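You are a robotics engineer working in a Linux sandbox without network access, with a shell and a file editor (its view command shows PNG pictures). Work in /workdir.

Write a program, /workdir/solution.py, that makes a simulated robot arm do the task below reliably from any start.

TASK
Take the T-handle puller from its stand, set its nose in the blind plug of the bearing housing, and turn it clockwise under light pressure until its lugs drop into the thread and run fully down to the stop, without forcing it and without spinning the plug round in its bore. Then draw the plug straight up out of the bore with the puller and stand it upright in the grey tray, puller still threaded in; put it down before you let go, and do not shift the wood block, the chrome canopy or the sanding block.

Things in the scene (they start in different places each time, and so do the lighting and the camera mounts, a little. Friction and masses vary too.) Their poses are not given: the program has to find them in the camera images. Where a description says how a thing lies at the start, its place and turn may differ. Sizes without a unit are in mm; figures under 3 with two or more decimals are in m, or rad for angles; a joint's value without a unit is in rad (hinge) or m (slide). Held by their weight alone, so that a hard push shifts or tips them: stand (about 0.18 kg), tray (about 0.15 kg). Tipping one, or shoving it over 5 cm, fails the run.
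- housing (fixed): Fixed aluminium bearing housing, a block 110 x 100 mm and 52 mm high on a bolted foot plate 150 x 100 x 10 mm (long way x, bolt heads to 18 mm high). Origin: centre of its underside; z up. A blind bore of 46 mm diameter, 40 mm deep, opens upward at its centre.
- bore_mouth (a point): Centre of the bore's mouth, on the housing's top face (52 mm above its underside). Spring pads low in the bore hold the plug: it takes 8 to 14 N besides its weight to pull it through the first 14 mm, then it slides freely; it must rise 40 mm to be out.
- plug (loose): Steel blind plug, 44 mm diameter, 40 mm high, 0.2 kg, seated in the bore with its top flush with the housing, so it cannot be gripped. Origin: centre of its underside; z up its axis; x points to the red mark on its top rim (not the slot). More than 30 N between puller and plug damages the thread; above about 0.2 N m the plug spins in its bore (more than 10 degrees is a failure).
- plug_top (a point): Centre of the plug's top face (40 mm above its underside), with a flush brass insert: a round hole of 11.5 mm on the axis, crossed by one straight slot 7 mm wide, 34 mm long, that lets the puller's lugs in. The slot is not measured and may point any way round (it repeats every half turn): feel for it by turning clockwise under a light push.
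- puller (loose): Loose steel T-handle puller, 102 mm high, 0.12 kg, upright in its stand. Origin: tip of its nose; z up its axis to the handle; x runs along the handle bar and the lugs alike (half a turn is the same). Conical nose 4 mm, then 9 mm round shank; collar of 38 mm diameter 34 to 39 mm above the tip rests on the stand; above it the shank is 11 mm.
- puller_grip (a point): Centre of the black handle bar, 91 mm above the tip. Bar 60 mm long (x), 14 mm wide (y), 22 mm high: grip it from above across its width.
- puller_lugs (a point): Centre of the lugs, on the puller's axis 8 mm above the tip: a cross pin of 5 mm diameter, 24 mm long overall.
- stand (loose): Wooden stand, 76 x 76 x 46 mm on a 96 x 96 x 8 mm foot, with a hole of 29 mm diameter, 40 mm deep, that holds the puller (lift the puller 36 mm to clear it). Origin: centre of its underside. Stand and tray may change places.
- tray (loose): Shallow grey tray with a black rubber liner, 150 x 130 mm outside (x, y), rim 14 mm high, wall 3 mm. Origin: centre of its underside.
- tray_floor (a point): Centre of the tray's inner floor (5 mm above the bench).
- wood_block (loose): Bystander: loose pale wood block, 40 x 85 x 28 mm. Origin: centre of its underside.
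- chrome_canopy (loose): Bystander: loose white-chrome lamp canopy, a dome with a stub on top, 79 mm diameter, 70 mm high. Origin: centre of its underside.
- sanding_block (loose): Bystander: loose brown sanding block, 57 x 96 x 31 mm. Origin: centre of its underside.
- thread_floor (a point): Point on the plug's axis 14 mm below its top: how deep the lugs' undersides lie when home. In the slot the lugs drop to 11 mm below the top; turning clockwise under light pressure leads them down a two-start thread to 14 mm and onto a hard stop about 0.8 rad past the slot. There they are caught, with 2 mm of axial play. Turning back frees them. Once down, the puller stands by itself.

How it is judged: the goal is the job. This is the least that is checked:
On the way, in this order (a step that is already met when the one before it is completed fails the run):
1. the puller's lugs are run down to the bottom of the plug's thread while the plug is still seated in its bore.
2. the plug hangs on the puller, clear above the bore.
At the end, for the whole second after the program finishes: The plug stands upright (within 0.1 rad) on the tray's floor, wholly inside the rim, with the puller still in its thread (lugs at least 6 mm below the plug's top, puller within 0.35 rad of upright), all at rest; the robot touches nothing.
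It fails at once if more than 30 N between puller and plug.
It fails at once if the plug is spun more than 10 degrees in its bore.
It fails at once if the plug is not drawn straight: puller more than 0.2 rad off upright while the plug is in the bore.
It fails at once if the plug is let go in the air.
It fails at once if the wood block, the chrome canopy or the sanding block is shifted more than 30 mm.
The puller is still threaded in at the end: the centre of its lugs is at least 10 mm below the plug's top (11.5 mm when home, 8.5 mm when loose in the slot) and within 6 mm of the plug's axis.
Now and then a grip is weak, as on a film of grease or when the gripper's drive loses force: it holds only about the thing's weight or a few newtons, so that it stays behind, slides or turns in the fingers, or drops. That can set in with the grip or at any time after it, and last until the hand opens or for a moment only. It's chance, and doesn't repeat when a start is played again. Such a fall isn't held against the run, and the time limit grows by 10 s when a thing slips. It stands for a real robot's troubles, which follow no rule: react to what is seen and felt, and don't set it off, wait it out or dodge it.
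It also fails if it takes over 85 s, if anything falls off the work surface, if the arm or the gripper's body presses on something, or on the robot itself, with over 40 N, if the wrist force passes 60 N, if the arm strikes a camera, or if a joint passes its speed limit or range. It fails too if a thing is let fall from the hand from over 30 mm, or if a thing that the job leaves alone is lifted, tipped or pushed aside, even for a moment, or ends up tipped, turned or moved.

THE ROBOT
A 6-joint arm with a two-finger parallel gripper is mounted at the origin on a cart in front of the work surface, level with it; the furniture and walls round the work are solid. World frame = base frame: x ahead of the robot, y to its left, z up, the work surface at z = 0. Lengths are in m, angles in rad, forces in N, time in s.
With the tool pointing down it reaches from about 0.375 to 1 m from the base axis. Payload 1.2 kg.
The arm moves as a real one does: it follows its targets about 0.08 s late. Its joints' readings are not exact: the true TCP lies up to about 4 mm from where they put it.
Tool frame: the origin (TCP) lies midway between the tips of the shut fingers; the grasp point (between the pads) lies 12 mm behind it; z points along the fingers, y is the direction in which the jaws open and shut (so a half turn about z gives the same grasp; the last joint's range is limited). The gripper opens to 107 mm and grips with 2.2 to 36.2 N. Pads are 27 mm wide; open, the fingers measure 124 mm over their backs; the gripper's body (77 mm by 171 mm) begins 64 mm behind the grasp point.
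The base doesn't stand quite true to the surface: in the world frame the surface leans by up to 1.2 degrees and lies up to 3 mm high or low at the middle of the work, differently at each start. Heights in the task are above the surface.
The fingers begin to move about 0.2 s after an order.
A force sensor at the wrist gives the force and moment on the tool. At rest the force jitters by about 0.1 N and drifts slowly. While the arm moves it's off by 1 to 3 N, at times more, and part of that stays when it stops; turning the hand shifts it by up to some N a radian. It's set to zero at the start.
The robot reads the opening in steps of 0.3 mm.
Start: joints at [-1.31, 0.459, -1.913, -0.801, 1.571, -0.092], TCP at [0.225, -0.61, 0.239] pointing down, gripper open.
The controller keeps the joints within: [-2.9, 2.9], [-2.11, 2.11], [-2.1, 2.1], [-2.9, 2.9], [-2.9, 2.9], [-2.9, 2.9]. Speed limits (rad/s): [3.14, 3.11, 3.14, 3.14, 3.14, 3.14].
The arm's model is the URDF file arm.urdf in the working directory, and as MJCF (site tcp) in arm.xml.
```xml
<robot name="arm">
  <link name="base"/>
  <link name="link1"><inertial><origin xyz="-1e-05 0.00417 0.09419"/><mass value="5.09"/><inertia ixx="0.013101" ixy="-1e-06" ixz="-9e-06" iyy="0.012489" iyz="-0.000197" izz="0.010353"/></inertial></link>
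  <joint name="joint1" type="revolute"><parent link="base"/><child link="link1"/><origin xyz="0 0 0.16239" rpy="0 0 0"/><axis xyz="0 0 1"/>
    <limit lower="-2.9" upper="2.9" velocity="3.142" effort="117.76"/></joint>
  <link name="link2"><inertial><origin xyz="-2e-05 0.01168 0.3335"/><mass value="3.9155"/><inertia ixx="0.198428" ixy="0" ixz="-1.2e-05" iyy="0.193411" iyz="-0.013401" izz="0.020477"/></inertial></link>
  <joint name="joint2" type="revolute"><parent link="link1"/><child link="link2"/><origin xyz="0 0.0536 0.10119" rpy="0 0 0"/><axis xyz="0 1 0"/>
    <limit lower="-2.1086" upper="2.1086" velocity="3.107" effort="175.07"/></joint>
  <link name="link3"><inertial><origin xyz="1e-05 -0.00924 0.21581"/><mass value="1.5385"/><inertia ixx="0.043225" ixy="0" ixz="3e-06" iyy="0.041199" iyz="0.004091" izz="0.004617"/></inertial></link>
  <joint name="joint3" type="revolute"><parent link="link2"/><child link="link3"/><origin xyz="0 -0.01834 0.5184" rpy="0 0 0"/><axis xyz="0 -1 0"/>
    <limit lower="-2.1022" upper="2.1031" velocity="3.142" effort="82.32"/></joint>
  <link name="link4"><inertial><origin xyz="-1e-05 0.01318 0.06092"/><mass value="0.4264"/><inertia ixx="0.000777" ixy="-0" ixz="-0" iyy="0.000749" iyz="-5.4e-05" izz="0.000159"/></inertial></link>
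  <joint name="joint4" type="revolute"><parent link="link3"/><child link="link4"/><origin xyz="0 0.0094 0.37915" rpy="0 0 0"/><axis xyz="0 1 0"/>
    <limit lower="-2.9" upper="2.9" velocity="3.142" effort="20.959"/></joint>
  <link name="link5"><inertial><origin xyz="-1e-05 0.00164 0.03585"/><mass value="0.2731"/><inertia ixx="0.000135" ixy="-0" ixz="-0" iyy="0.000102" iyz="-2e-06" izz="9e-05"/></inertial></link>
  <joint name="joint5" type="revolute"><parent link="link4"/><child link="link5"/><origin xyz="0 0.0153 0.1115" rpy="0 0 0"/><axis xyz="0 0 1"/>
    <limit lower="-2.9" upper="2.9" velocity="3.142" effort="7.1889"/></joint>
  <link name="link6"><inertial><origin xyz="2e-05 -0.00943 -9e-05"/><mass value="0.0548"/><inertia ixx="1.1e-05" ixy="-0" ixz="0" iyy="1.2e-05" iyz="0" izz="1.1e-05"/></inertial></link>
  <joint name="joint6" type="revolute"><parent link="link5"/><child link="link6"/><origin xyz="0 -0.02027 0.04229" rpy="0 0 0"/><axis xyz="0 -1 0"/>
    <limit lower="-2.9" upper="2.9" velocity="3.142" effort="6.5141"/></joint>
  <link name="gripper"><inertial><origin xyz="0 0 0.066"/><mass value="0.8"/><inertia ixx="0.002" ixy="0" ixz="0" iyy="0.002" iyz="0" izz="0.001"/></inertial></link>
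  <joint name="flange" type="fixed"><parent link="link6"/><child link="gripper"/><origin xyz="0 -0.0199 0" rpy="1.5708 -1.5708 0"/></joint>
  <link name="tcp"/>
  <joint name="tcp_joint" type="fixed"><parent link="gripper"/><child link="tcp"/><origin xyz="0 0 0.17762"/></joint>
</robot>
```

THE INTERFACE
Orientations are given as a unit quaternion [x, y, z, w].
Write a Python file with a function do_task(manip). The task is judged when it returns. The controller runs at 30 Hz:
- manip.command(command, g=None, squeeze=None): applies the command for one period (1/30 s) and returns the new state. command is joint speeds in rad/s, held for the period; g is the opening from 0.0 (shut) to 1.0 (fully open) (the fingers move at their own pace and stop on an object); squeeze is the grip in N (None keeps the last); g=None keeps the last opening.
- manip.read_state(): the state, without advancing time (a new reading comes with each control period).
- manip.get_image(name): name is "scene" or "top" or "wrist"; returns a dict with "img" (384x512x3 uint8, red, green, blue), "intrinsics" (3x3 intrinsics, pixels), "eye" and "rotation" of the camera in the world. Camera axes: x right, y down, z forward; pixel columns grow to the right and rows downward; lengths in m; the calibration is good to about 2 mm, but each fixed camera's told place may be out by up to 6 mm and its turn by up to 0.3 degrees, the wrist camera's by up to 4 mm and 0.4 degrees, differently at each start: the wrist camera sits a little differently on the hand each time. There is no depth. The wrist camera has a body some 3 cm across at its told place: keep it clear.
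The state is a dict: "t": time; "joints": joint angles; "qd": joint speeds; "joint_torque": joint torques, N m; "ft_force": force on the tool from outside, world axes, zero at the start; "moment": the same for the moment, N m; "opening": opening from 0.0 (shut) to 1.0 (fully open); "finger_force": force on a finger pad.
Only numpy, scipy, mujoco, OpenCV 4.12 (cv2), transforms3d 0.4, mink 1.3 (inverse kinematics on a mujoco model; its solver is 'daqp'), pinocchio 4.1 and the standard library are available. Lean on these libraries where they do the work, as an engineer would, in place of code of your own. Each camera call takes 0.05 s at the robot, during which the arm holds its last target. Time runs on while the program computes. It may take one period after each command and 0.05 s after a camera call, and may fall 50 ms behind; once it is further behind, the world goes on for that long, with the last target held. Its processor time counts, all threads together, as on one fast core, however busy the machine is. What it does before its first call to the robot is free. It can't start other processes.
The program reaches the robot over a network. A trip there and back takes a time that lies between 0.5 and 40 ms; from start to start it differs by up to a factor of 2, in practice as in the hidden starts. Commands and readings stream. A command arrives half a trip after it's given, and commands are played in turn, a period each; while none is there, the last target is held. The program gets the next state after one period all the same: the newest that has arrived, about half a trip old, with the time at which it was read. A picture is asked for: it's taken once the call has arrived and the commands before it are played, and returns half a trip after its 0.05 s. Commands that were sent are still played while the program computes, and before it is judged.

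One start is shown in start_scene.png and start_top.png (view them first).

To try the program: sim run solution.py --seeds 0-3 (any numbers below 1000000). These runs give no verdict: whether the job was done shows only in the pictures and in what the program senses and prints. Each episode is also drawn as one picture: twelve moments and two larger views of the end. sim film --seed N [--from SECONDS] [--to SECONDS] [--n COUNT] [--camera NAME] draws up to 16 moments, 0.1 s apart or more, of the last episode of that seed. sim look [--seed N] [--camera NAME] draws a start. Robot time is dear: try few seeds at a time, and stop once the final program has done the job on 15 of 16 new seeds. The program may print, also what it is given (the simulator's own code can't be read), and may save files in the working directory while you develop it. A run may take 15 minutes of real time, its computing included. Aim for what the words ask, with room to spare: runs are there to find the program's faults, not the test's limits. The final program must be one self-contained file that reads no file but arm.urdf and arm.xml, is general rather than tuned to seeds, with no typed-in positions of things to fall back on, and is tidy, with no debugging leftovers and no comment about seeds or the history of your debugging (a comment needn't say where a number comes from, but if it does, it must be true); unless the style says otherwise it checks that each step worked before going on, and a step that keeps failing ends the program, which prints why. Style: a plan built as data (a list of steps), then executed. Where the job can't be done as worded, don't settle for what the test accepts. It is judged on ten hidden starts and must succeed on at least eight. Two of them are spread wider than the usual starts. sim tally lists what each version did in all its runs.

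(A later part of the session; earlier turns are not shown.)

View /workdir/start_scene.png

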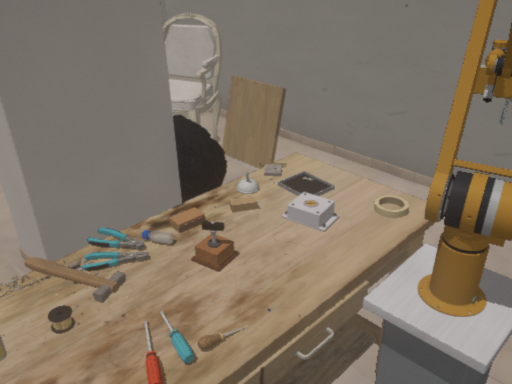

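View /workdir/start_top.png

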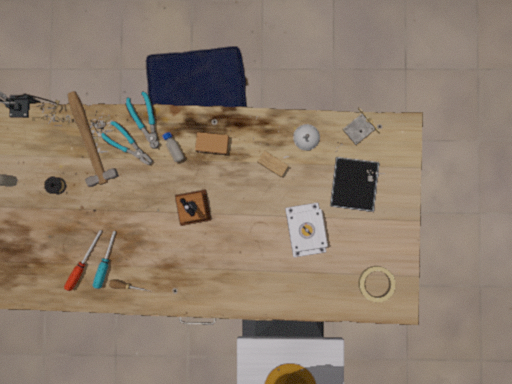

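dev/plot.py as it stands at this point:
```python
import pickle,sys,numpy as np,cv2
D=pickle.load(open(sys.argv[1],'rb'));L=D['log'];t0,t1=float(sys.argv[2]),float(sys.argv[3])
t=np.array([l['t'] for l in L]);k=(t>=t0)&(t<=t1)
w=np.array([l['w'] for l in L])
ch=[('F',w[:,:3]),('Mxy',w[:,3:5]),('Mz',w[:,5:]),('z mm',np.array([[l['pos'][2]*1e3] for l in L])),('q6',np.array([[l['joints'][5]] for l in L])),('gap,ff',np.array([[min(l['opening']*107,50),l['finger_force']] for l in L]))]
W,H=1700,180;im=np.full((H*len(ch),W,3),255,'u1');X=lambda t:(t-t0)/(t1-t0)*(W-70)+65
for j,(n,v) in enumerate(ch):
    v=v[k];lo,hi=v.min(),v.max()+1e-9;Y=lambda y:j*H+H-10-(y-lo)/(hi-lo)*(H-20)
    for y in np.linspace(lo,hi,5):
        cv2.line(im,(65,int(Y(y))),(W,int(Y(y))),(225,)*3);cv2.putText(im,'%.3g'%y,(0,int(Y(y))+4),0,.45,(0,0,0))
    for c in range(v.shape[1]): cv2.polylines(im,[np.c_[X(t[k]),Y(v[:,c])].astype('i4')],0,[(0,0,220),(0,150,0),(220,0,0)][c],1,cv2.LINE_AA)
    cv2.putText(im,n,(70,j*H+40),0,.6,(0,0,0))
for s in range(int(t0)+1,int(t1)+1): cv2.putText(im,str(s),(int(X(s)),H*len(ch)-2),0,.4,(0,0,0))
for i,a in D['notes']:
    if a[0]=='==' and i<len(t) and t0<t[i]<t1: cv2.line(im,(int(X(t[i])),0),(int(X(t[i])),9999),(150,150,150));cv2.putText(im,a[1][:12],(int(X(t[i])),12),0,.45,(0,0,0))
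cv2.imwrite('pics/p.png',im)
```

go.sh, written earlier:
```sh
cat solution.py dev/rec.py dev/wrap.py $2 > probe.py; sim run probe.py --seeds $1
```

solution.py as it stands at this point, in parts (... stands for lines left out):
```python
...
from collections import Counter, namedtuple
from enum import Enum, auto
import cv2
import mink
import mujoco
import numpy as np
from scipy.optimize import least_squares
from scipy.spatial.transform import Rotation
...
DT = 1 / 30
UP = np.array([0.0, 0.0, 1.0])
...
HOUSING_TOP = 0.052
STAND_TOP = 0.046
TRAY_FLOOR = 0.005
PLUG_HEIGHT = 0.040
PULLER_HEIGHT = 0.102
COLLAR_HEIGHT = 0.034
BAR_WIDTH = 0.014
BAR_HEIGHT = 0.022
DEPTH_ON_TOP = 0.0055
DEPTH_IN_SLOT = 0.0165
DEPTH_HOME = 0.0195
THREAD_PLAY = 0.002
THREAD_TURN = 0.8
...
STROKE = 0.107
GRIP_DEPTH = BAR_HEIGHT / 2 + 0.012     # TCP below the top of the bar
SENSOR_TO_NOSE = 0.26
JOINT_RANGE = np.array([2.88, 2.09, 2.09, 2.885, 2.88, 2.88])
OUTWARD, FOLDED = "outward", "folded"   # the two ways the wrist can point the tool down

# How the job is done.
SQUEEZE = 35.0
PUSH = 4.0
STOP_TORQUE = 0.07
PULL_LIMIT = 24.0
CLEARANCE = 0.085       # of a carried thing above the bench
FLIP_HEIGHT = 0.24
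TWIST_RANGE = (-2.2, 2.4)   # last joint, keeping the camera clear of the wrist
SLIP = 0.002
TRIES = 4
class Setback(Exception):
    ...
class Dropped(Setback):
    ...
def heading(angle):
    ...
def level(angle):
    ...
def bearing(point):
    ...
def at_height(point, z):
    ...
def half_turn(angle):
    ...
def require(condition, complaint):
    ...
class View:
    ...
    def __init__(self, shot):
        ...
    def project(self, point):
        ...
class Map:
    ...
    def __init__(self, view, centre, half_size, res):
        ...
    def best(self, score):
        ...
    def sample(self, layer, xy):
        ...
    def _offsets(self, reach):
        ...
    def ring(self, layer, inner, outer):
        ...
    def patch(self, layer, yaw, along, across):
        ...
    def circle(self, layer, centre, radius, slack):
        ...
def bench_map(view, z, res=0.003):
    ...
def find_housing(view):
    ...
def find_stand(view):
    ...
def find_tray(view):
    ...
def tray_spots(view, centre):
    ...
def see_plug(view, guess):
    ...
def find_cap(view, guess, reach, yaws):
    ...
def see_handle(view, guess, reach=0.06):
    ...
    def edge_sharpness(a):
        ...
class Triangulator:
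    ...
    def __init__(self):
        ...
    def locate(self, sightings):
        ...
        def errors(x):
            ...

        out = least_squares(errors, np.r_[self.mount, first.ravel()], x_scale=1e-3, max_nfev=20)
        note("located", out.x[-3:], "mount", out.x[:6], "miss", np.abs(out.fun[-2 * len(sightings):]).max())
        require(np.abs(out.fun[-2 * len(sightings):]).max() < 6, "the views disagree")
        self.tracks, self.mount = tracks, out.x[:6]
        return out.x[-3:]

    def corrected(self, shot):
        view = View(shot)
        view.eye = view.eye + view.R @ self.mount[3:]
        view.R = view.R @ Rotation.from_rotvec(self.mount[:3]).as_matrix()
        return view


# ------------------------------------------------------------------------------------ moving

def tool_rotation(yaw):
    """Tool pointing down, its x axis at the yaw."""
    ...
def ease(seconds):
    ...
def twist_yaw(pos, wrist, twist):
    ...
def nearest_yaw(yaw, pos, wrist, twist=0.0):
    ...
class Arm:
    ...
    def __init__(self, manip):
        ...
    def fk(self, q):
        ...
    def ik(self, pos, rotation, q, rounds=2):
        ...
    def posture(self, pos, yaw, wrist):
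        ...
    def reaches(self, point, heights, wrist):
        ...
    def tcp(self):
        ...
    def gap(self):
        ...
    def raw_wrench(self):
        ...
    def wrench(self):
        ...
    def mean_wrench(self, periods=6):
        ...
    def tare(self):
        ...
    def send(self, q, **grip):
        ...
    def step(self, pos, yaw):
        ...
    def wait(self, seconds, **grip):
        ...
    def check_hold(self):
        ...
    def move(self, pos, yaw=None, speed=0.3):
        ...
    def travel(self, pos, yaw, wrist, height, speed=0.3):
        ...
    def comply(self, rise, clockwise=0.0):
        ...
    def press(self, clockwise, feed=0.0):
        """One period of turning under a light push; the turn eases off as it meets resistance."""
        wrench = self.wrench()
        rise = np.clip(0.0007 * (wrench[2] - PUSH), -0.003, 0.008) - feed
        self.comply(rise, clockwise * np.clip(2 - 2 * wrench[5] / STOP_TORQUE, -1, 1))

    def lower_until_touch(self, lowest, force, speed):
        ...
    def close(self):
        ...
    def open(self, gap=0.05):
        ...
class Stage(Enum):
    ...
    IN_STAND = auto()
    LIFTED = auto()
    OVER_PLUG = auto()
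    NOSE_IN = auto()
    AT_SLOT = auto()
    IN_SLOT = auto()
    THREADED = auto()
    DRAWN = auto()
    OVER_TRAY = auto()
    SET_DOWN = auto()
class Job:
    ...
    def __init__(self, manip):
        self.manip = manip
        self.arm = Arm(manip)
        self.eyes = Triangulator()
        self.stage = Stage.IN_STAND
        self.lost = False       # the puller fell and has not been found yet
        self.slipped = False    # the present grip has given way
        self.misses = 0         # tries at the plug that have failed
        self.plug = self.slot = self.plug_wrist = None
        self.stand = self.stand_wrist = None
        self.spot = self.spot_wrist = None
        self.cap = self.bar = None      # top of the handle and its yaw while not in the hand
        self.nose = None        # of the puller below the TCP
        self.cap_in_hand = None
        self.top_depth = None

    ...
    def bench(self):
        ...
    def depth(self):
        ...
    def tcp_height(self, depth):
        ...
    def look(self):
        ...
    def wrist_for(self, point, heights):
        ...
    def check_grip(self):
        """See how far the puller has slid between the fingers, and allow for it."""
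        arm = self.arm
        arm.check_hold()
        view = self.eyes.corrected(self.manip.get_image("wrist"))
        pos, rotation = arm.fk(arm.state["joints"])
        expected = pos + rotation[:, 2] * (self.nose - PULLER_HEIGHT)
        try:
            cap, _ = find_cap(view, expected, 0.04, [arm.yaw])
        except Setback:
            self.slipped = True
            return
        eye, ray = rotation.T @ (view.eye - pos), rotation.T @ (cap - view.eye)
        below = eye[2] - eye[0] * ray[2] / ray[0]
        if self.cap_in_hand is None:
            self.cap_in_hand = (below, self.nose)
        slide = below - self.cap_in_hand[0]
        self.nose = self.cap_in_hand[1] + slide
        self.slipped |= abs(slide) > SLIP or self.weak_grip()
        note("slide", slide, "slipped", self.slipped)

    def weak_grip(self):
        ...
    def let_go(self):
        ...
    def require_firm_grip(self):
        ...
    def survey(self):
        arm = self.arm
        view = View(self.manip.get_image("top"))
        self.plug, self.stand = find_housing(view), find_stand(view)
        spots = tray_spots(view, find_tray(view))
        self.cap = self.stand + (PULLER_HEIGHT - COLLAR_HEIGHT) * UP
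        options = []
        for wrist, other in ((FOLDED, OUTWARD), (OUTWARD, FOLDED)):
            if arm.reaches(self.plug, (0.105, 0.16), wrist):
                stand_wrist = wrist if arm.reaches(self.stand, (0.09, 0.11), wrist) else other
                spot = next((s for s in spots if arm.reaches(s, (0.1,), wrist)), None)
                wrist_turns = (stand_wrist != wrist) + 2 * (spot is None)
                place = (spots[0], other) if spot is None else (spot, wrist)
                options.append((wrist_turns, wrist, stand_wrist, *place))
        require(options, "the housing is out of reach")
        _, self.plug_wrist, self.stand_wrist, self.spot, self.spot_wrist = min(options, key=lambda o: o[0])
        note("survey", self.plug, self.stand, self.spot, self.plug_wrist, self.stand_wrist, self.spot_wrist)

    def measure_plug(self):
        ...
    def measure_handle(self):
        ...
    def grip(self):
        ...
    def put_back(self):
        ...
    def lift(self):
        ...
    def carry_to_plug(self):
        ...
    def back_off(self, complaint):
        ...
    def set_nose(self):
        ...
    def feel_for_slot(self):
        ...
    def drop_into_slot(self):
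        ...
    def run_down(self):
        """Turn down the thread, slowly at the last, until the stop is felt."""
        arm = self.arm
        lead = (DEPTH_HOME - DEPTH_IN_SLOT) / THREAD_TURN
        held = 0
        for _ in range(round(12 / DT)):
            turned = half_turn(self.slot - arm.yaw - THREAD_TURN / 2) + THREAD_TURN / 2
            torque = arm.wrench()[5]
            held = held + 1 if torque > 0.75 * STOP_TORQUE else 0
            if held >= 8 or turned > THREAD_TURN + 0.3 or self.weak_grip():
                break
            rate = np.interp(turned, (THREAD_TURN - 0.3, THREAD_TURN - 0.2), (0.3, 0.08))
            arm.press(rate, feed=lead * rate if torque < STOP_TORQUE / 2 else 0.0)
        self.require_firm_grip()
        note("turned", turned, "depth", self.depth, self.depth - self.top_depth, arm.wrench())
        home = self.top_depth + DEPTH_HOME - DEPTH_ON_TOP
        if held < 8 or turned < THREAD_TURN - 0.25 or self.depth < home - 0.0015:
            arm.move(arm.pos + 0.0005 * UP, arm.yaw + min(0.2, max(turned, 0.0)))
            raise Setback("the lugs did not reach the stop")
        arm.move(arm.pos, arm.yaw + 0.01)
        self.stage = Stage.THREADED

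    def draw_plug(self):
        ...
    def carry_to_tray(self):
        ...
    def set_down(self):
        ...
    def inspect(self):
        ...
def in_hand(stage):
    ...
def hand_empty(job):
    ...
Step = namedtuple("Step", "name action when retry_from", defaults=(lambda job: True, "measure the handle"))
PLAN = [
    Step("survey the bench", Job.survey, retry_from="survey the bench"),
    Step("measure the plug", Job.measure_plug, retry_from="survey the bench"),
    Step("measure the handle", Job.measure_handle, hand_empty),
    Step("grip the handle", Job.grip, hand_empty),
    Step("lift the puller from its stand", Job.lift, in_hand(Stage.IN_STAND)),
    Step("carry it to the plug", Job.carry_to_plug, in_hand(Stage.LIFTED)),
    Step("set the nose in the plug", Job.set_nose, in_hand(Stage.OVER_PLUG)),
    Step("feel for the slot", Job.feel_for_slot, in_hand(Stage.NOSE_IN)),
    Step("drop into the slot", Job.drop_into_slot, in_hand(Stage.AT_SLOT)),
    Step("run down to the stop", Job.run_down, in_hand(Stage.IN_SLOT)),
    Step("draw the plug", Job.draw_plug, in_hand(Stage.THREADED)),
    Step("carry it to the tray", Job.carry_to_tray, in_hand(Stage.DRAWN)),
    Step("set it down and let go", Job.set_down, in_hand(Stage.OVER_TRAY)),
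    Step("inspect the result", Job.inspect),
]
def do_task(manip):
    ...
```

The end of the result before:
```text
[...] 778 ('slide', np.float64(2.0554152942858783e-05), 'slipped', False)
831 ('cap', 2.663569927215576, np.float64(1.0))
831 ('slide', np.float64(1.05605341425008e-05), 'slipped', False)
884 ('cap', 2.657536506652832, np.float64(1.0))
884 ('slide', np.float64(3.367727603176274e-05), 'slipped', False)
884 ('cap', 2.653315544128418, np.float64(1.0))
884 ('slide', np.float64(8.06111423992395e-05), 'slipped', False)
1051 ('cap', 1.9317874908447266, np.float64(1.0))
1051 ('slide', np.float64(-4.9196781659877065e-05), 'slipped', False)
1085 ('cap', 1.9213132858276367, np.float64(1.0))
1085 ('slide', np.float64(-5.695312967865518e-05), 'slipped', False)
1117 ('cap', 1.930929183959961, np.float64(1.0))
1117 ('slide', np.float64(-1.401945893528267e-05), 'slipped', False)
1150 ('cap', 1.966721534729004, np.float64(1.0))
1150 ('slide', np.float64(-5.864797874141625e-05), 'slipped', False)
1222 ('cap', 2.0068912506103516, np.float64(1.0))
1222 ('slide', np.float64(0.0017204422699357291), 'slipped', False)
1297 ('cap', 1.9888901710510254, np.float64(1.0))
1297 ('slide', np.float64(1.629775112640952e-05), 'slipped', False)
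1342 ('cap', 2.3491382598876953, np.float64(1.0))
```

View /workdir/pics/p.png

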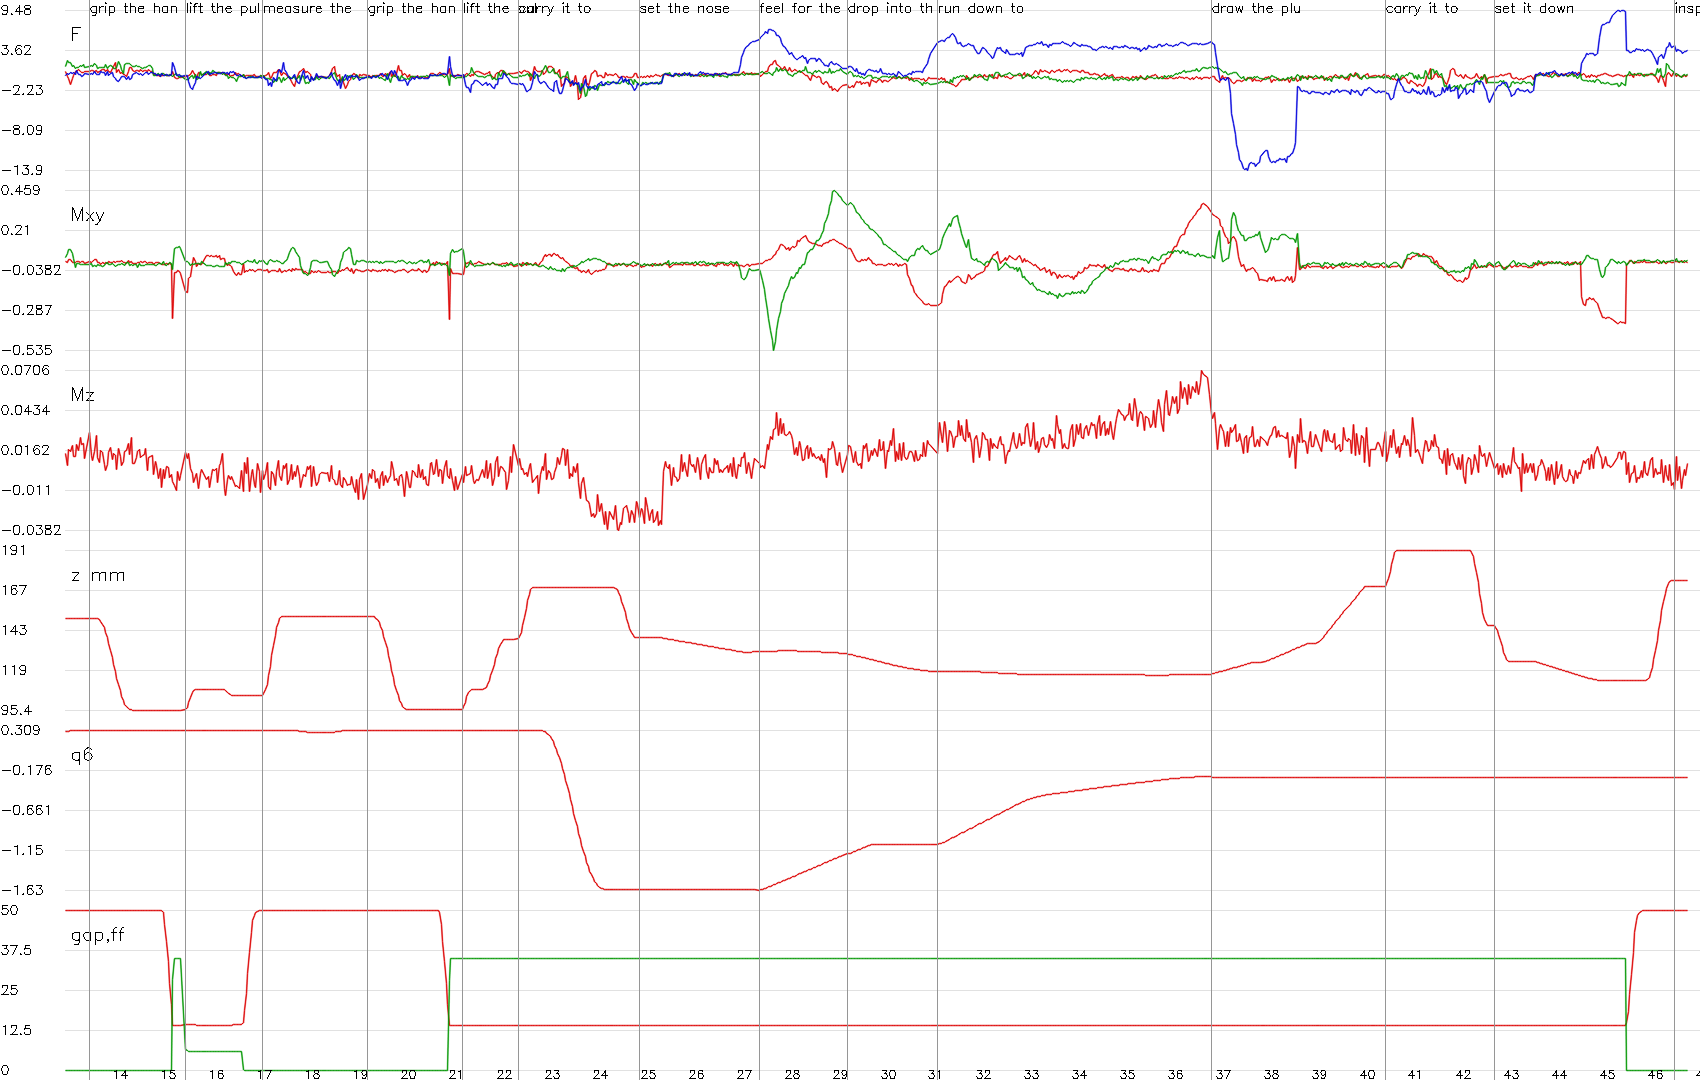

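```bash
cd /workdir; python3 - <<'E'
s=open('solution.py').read()
def rep(a,b):
    global s
    assert s.count(a)==1,a
    s=s.replace(a,b)
rep("STOP_TORQUE = 0.07","STOP_TORQUE = 0.10")
rep('''    def corrected(self, shot):
        view = View(shot)
        view.eye = view.eye + view.R @ self.mount[3:]
        view.R = view.R @ Rotation.from_rotvec(self.mount[:3]).as_matrix()
        return view
''','''    def correct(self, view):
        view.eye = view.eye + view.R @ self.mount[3:]
        view.R = view.R @ Rotation.from_rotvec(self.mount[:3]).as_matrix()
        return view
''')
rep('''        view = self.eyes.corrected(self.manip.get_image("wrist"))
        pos, rotation = arm.fk(arm.state["joints"])
        expected = pos + rotation[:, 2] * (self.nose - PULLER_HEIGHT)
        try:
            cap, _ = find_cap(view, expected, 0.04, [arm.yaw])
        except Setback:
            self.slipped = True
            return
        eye, ray = rotation.T @ (view.eye - pos), rotation.T @ (cap - view.eye)
        below = eye[2] - eye[0] * ray[2] / ray[0]
''','''        view = View(self.manip.get_image("wrist"))
        view.eye, view.R = self.camera_on_hand
        self.eyes.correct(view)
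        try:
            cap, _ = find_cap(view, (PULLER_HEIGHT - self.nose) * UP, 0.04, [0.0])
        except Setback:
            self.slipped = True
            return
        ray = cap - view.eye
        below = view.eye[0] * ray[2] / ray[0] - view.eye[2]
''')
rep('''        self.plug, self.stand = find_housing(view), find_stand(view)
''','''        self.plug, self.stand = find_housing(view), find_stand(view)
        wrist_view = View(self.manip.get_image("wrist"))
        pos, rotation = arm.fk(arm.state["joints"])
        to_hand = tool_rotation(0.0) @ rotation.T
        self.camera_on_hand = to_hand @ (wrist_view.eye - pos), to_hand @ wrist_view.R
''')
rep("        self.cap_in_hand = None\n        self.top","        self.camera_on_hand = self.cap_in_hand = None\n        self.top")
rep("torque > 0.75 * STOP_TORQUE","torque > 0.8 * STOP_TORQUE")
rep("np.clip(2 - 2 * wrench[5] / STOP_TORQUE, -1, 1)","np.clip(3 - 3 * wrench[5] / STOP_TORQUE, -1, 1)")
rep("held >= 8 or","held >= 6 or");rep("if held < 8 or","if held < 6 or")
rep("if torque < STOP_TORQUE / 2 else","if torque < 0.6 * STOP_TORQUE else")
open('solution.py','w').write(s)
E
sh dev/go.sh 2,4,19,6
```

```text
seed 2: ran (42.91 s, 0.37 s of it while the program computed)
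  peaks (forces smoothed over 0.04 s; joint_speed as a share of its limit): {'wrist_N': 13.02, 'joint_speed': 0.76}
  printed:
    0.0 survey [ 0.582 -0.05   0.052] [ 0.63  -0.263  0.046] [0.576 0.336 0.005] folded folded folded
    9.5 located [ 0.5778 -0.0492  0.0521] mount [ 0.001  -0.0008  0.0002 -0.0012 -0.0016 -0.0005] miss 0.1502
    13.3 located [ 0.6283 -0.2587  0.1126] mount [ 0.001  -0.0009  0.0002 -0.0012 -0.0016 -0.0005] miss 0.048
    21.3 depth 0.0051 [-0.0744 -0.0198  4.9834  0.0153  0.0085 -0.0025]
    22.9 slot felt at -0.15 0.0059
    24.8 depth 0.0162 [ 0.2706 -0.1635  2.5805 -0.0054 -0.0364 -0.0069]
    30.3 turned 0.8413 depth 0.0188 0.0137 [ 1.257  -0.5822  4.6063 -0.1537 -0.2776  0.1075]
    34.3 weight 2.7084
    39.8 set down 0.0065 7.3513
    41.4 end [0.018  0.0013 0.    ]
    Done after 41.4 s.
    saved data/run_508129.pkl
seed 4: ran (45.19 s, 0.38 s of it while the program computed)
  peaks (forces smoothed over 0.04 s; joint_speed as a share of its limit): {'wrist_N': 14.94, 'joint_speed': 0.76}
  printed:
    0.0 survey [ 0.672 -0.026  0.052] [0.456 0.322 0.046] [ 0.468 -0.22   0.005] folded folded folded
    9.7 located [ 0.6789 -0.0246  0.0545] mount [-0.0008 -0.001   0.0031 -0.0001  0.0012  0.0004] miss 0.6835
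    13.8 located [0.4614 0.3227 0.1182] mount [-0.0008 -0.0012  0.0044 -0.0001  0.0012  0.0004] miss 0.4984
    22.7 depth 0.0049 [ 0.0856 -0.0537  5.198  -0.      0.0384 -0.0007]
    24.5 slot felt at -0.125 0.006
    26.4 depth 0.0161 [-0.2743 -0.1241  2.8915 -0.0072 -0.009   0.0021]
    32.0 turned 0.8447 depth 0.0189 0.014 [-1.0824 -0.9932  6.5994 -0.1568  0.1599  0.1021]
    35.8 weight 2.3892
    41.0 set down 0.0031 8.6678
    42.6 end [-0.0606  0.022   0.    ]
    42.6 s, inspect the result: the puller does not stand where it was left
    43.0 end [-0.0606  0.0216  0.    ]
    43.0 s, inspect the result: the puller does not stand where it was left
    43.3 end [-0.0604  0.0212  0.    ]
    43.3 s, inspect the result: the puller does not stand where it was left
    43.7 end [-0.0601  0.022   0.    ]
    43.7 s, inspect the result: the puller does not stand where it was left
    Giving up: could not inspect the result.
    saved data/run_545444.pkl
seed 19: ran (44.51 s, 0.39 s of it while the program computed)
  peaks (forces smoothed over 0.04 s; joint_speed as a share of its limit): {'wrist_N': 14.13, 'joint_speed': 0.76}
  printed:
    0.0 survey [ 0.45  -0.071  0.052] [0.648 0.268 0.046] [ 0.5952 -0.208   0.005 ] folded folded folded
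    9.4 located [ 0.4471 -0.0783  0.0513] mount [-0.0003  0.001  -0.0004  0.0013  0.0005  0.0001] miss 0.1626
    14.4 located [0.6449 0.2605 0.1205] mount [-0.001   0.0009  0.0002  0.0013  0.0001  0.0002] miss 0.1871
    23.2 depth 0.0053 [ 0.2201 -0.1249  4.9528 -0.0093 -0.0375 -0.0029]
    25.3 slot felt at -0.05 0.0063
    27.1 depth 0.0164 [ 0.7514 -0.0102  3.0728 -0.003  -0.1103 -0.0005]
    32.6 turned 0.8382 depth 0.0192 0.0139 [ 0.4104 -0.6503  4.0642 -0.0744 -0.0344  0.1043]
    36.5 weight 2.6262
    41.4 set down 0.0012 7.6899
    43.0 end [ 0.0075 -0.0076  0.    ]
    Done after 43.0 s.
    saved data/run_492363.pkl
seed 6: ran (43.4 s, 0.38 s of it while the program computed)
  peaks (forces smoothed over 0.04 s; joint_speed as a share of its limit): {'wrist_N': 13.49, 'joint_speed': 0.76}
  printed:
    0.0 survey [0.585 0.025 0.052] [0.456 0.178 0.046] [ 0.464 -0.136  0.005] folded folded folded
    9.6 located [0.5858 0.0298 0.0599] mount [-0.0003 -0.0013  0.0019 -0.0012  0.0005  0.0002] miss 0.4271
    13.9 located [0.4593 0.1795 0.1244] mount [ 0.0001 -0.0002  0.0037 -0.0015  0.0006  0.0003] miss 0.6686
    22.5 depth 0.0051 [-0.3452  0.6484  5.0026  0.1851  0.1057 -0.0074]
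    24.3 slot felt at -0.1083 0.0062
    26.1 depth 0.0163 [ 0.211   0.1653  2.6803  0.0052 -0.0495  0.0126]
    31.6 turned 0.8419 depth 0.019 0.0139 [ 0.1782  0.4221  4.74    0.1092 -0.1036  0.1094]
    35.4 weight 1.735
    40.3 set down 0.0011 9.0674
    41.9 end [-0.0002  0.0019  0.    ]
    Done after 41.9 s.
    saved data/run_531586.pkl
seed 2 drawn, picture: /workdir/pics/film_11_2.png
seed 4 drawn, picture: /workdir/pics/film_11_4.png
seed 6 drawn, picture: /workdir/pics/film_11_6.png
seed 19 drawn, picture: /workdir/pics/film_11_19.png
4 run
```

View /workdir/pics/film_11_4.png

```bash
cd /workdir; python3 - <<'E'
import pickle,cv2,numpy as np
ims=[]
for f in ('508129','545444','492363','531586'):
    S=[s for s in pickle.load(open(f'data/run_{f}.pkl','rb'))['shots'] if s['name']=='wrist']
    k=-5 if f=='545444' else -2
    ims.append(np.vstack([S[k]['img'],S[-1]['img']])[...,::-1])
cv2.imwrite('pics/z.png',np.hstack(ims))
E
python3 dev/plot.py data/run_545444.pkl 20 43
```

View /workdir/pics/z.png

View /workdir/pics/p.png

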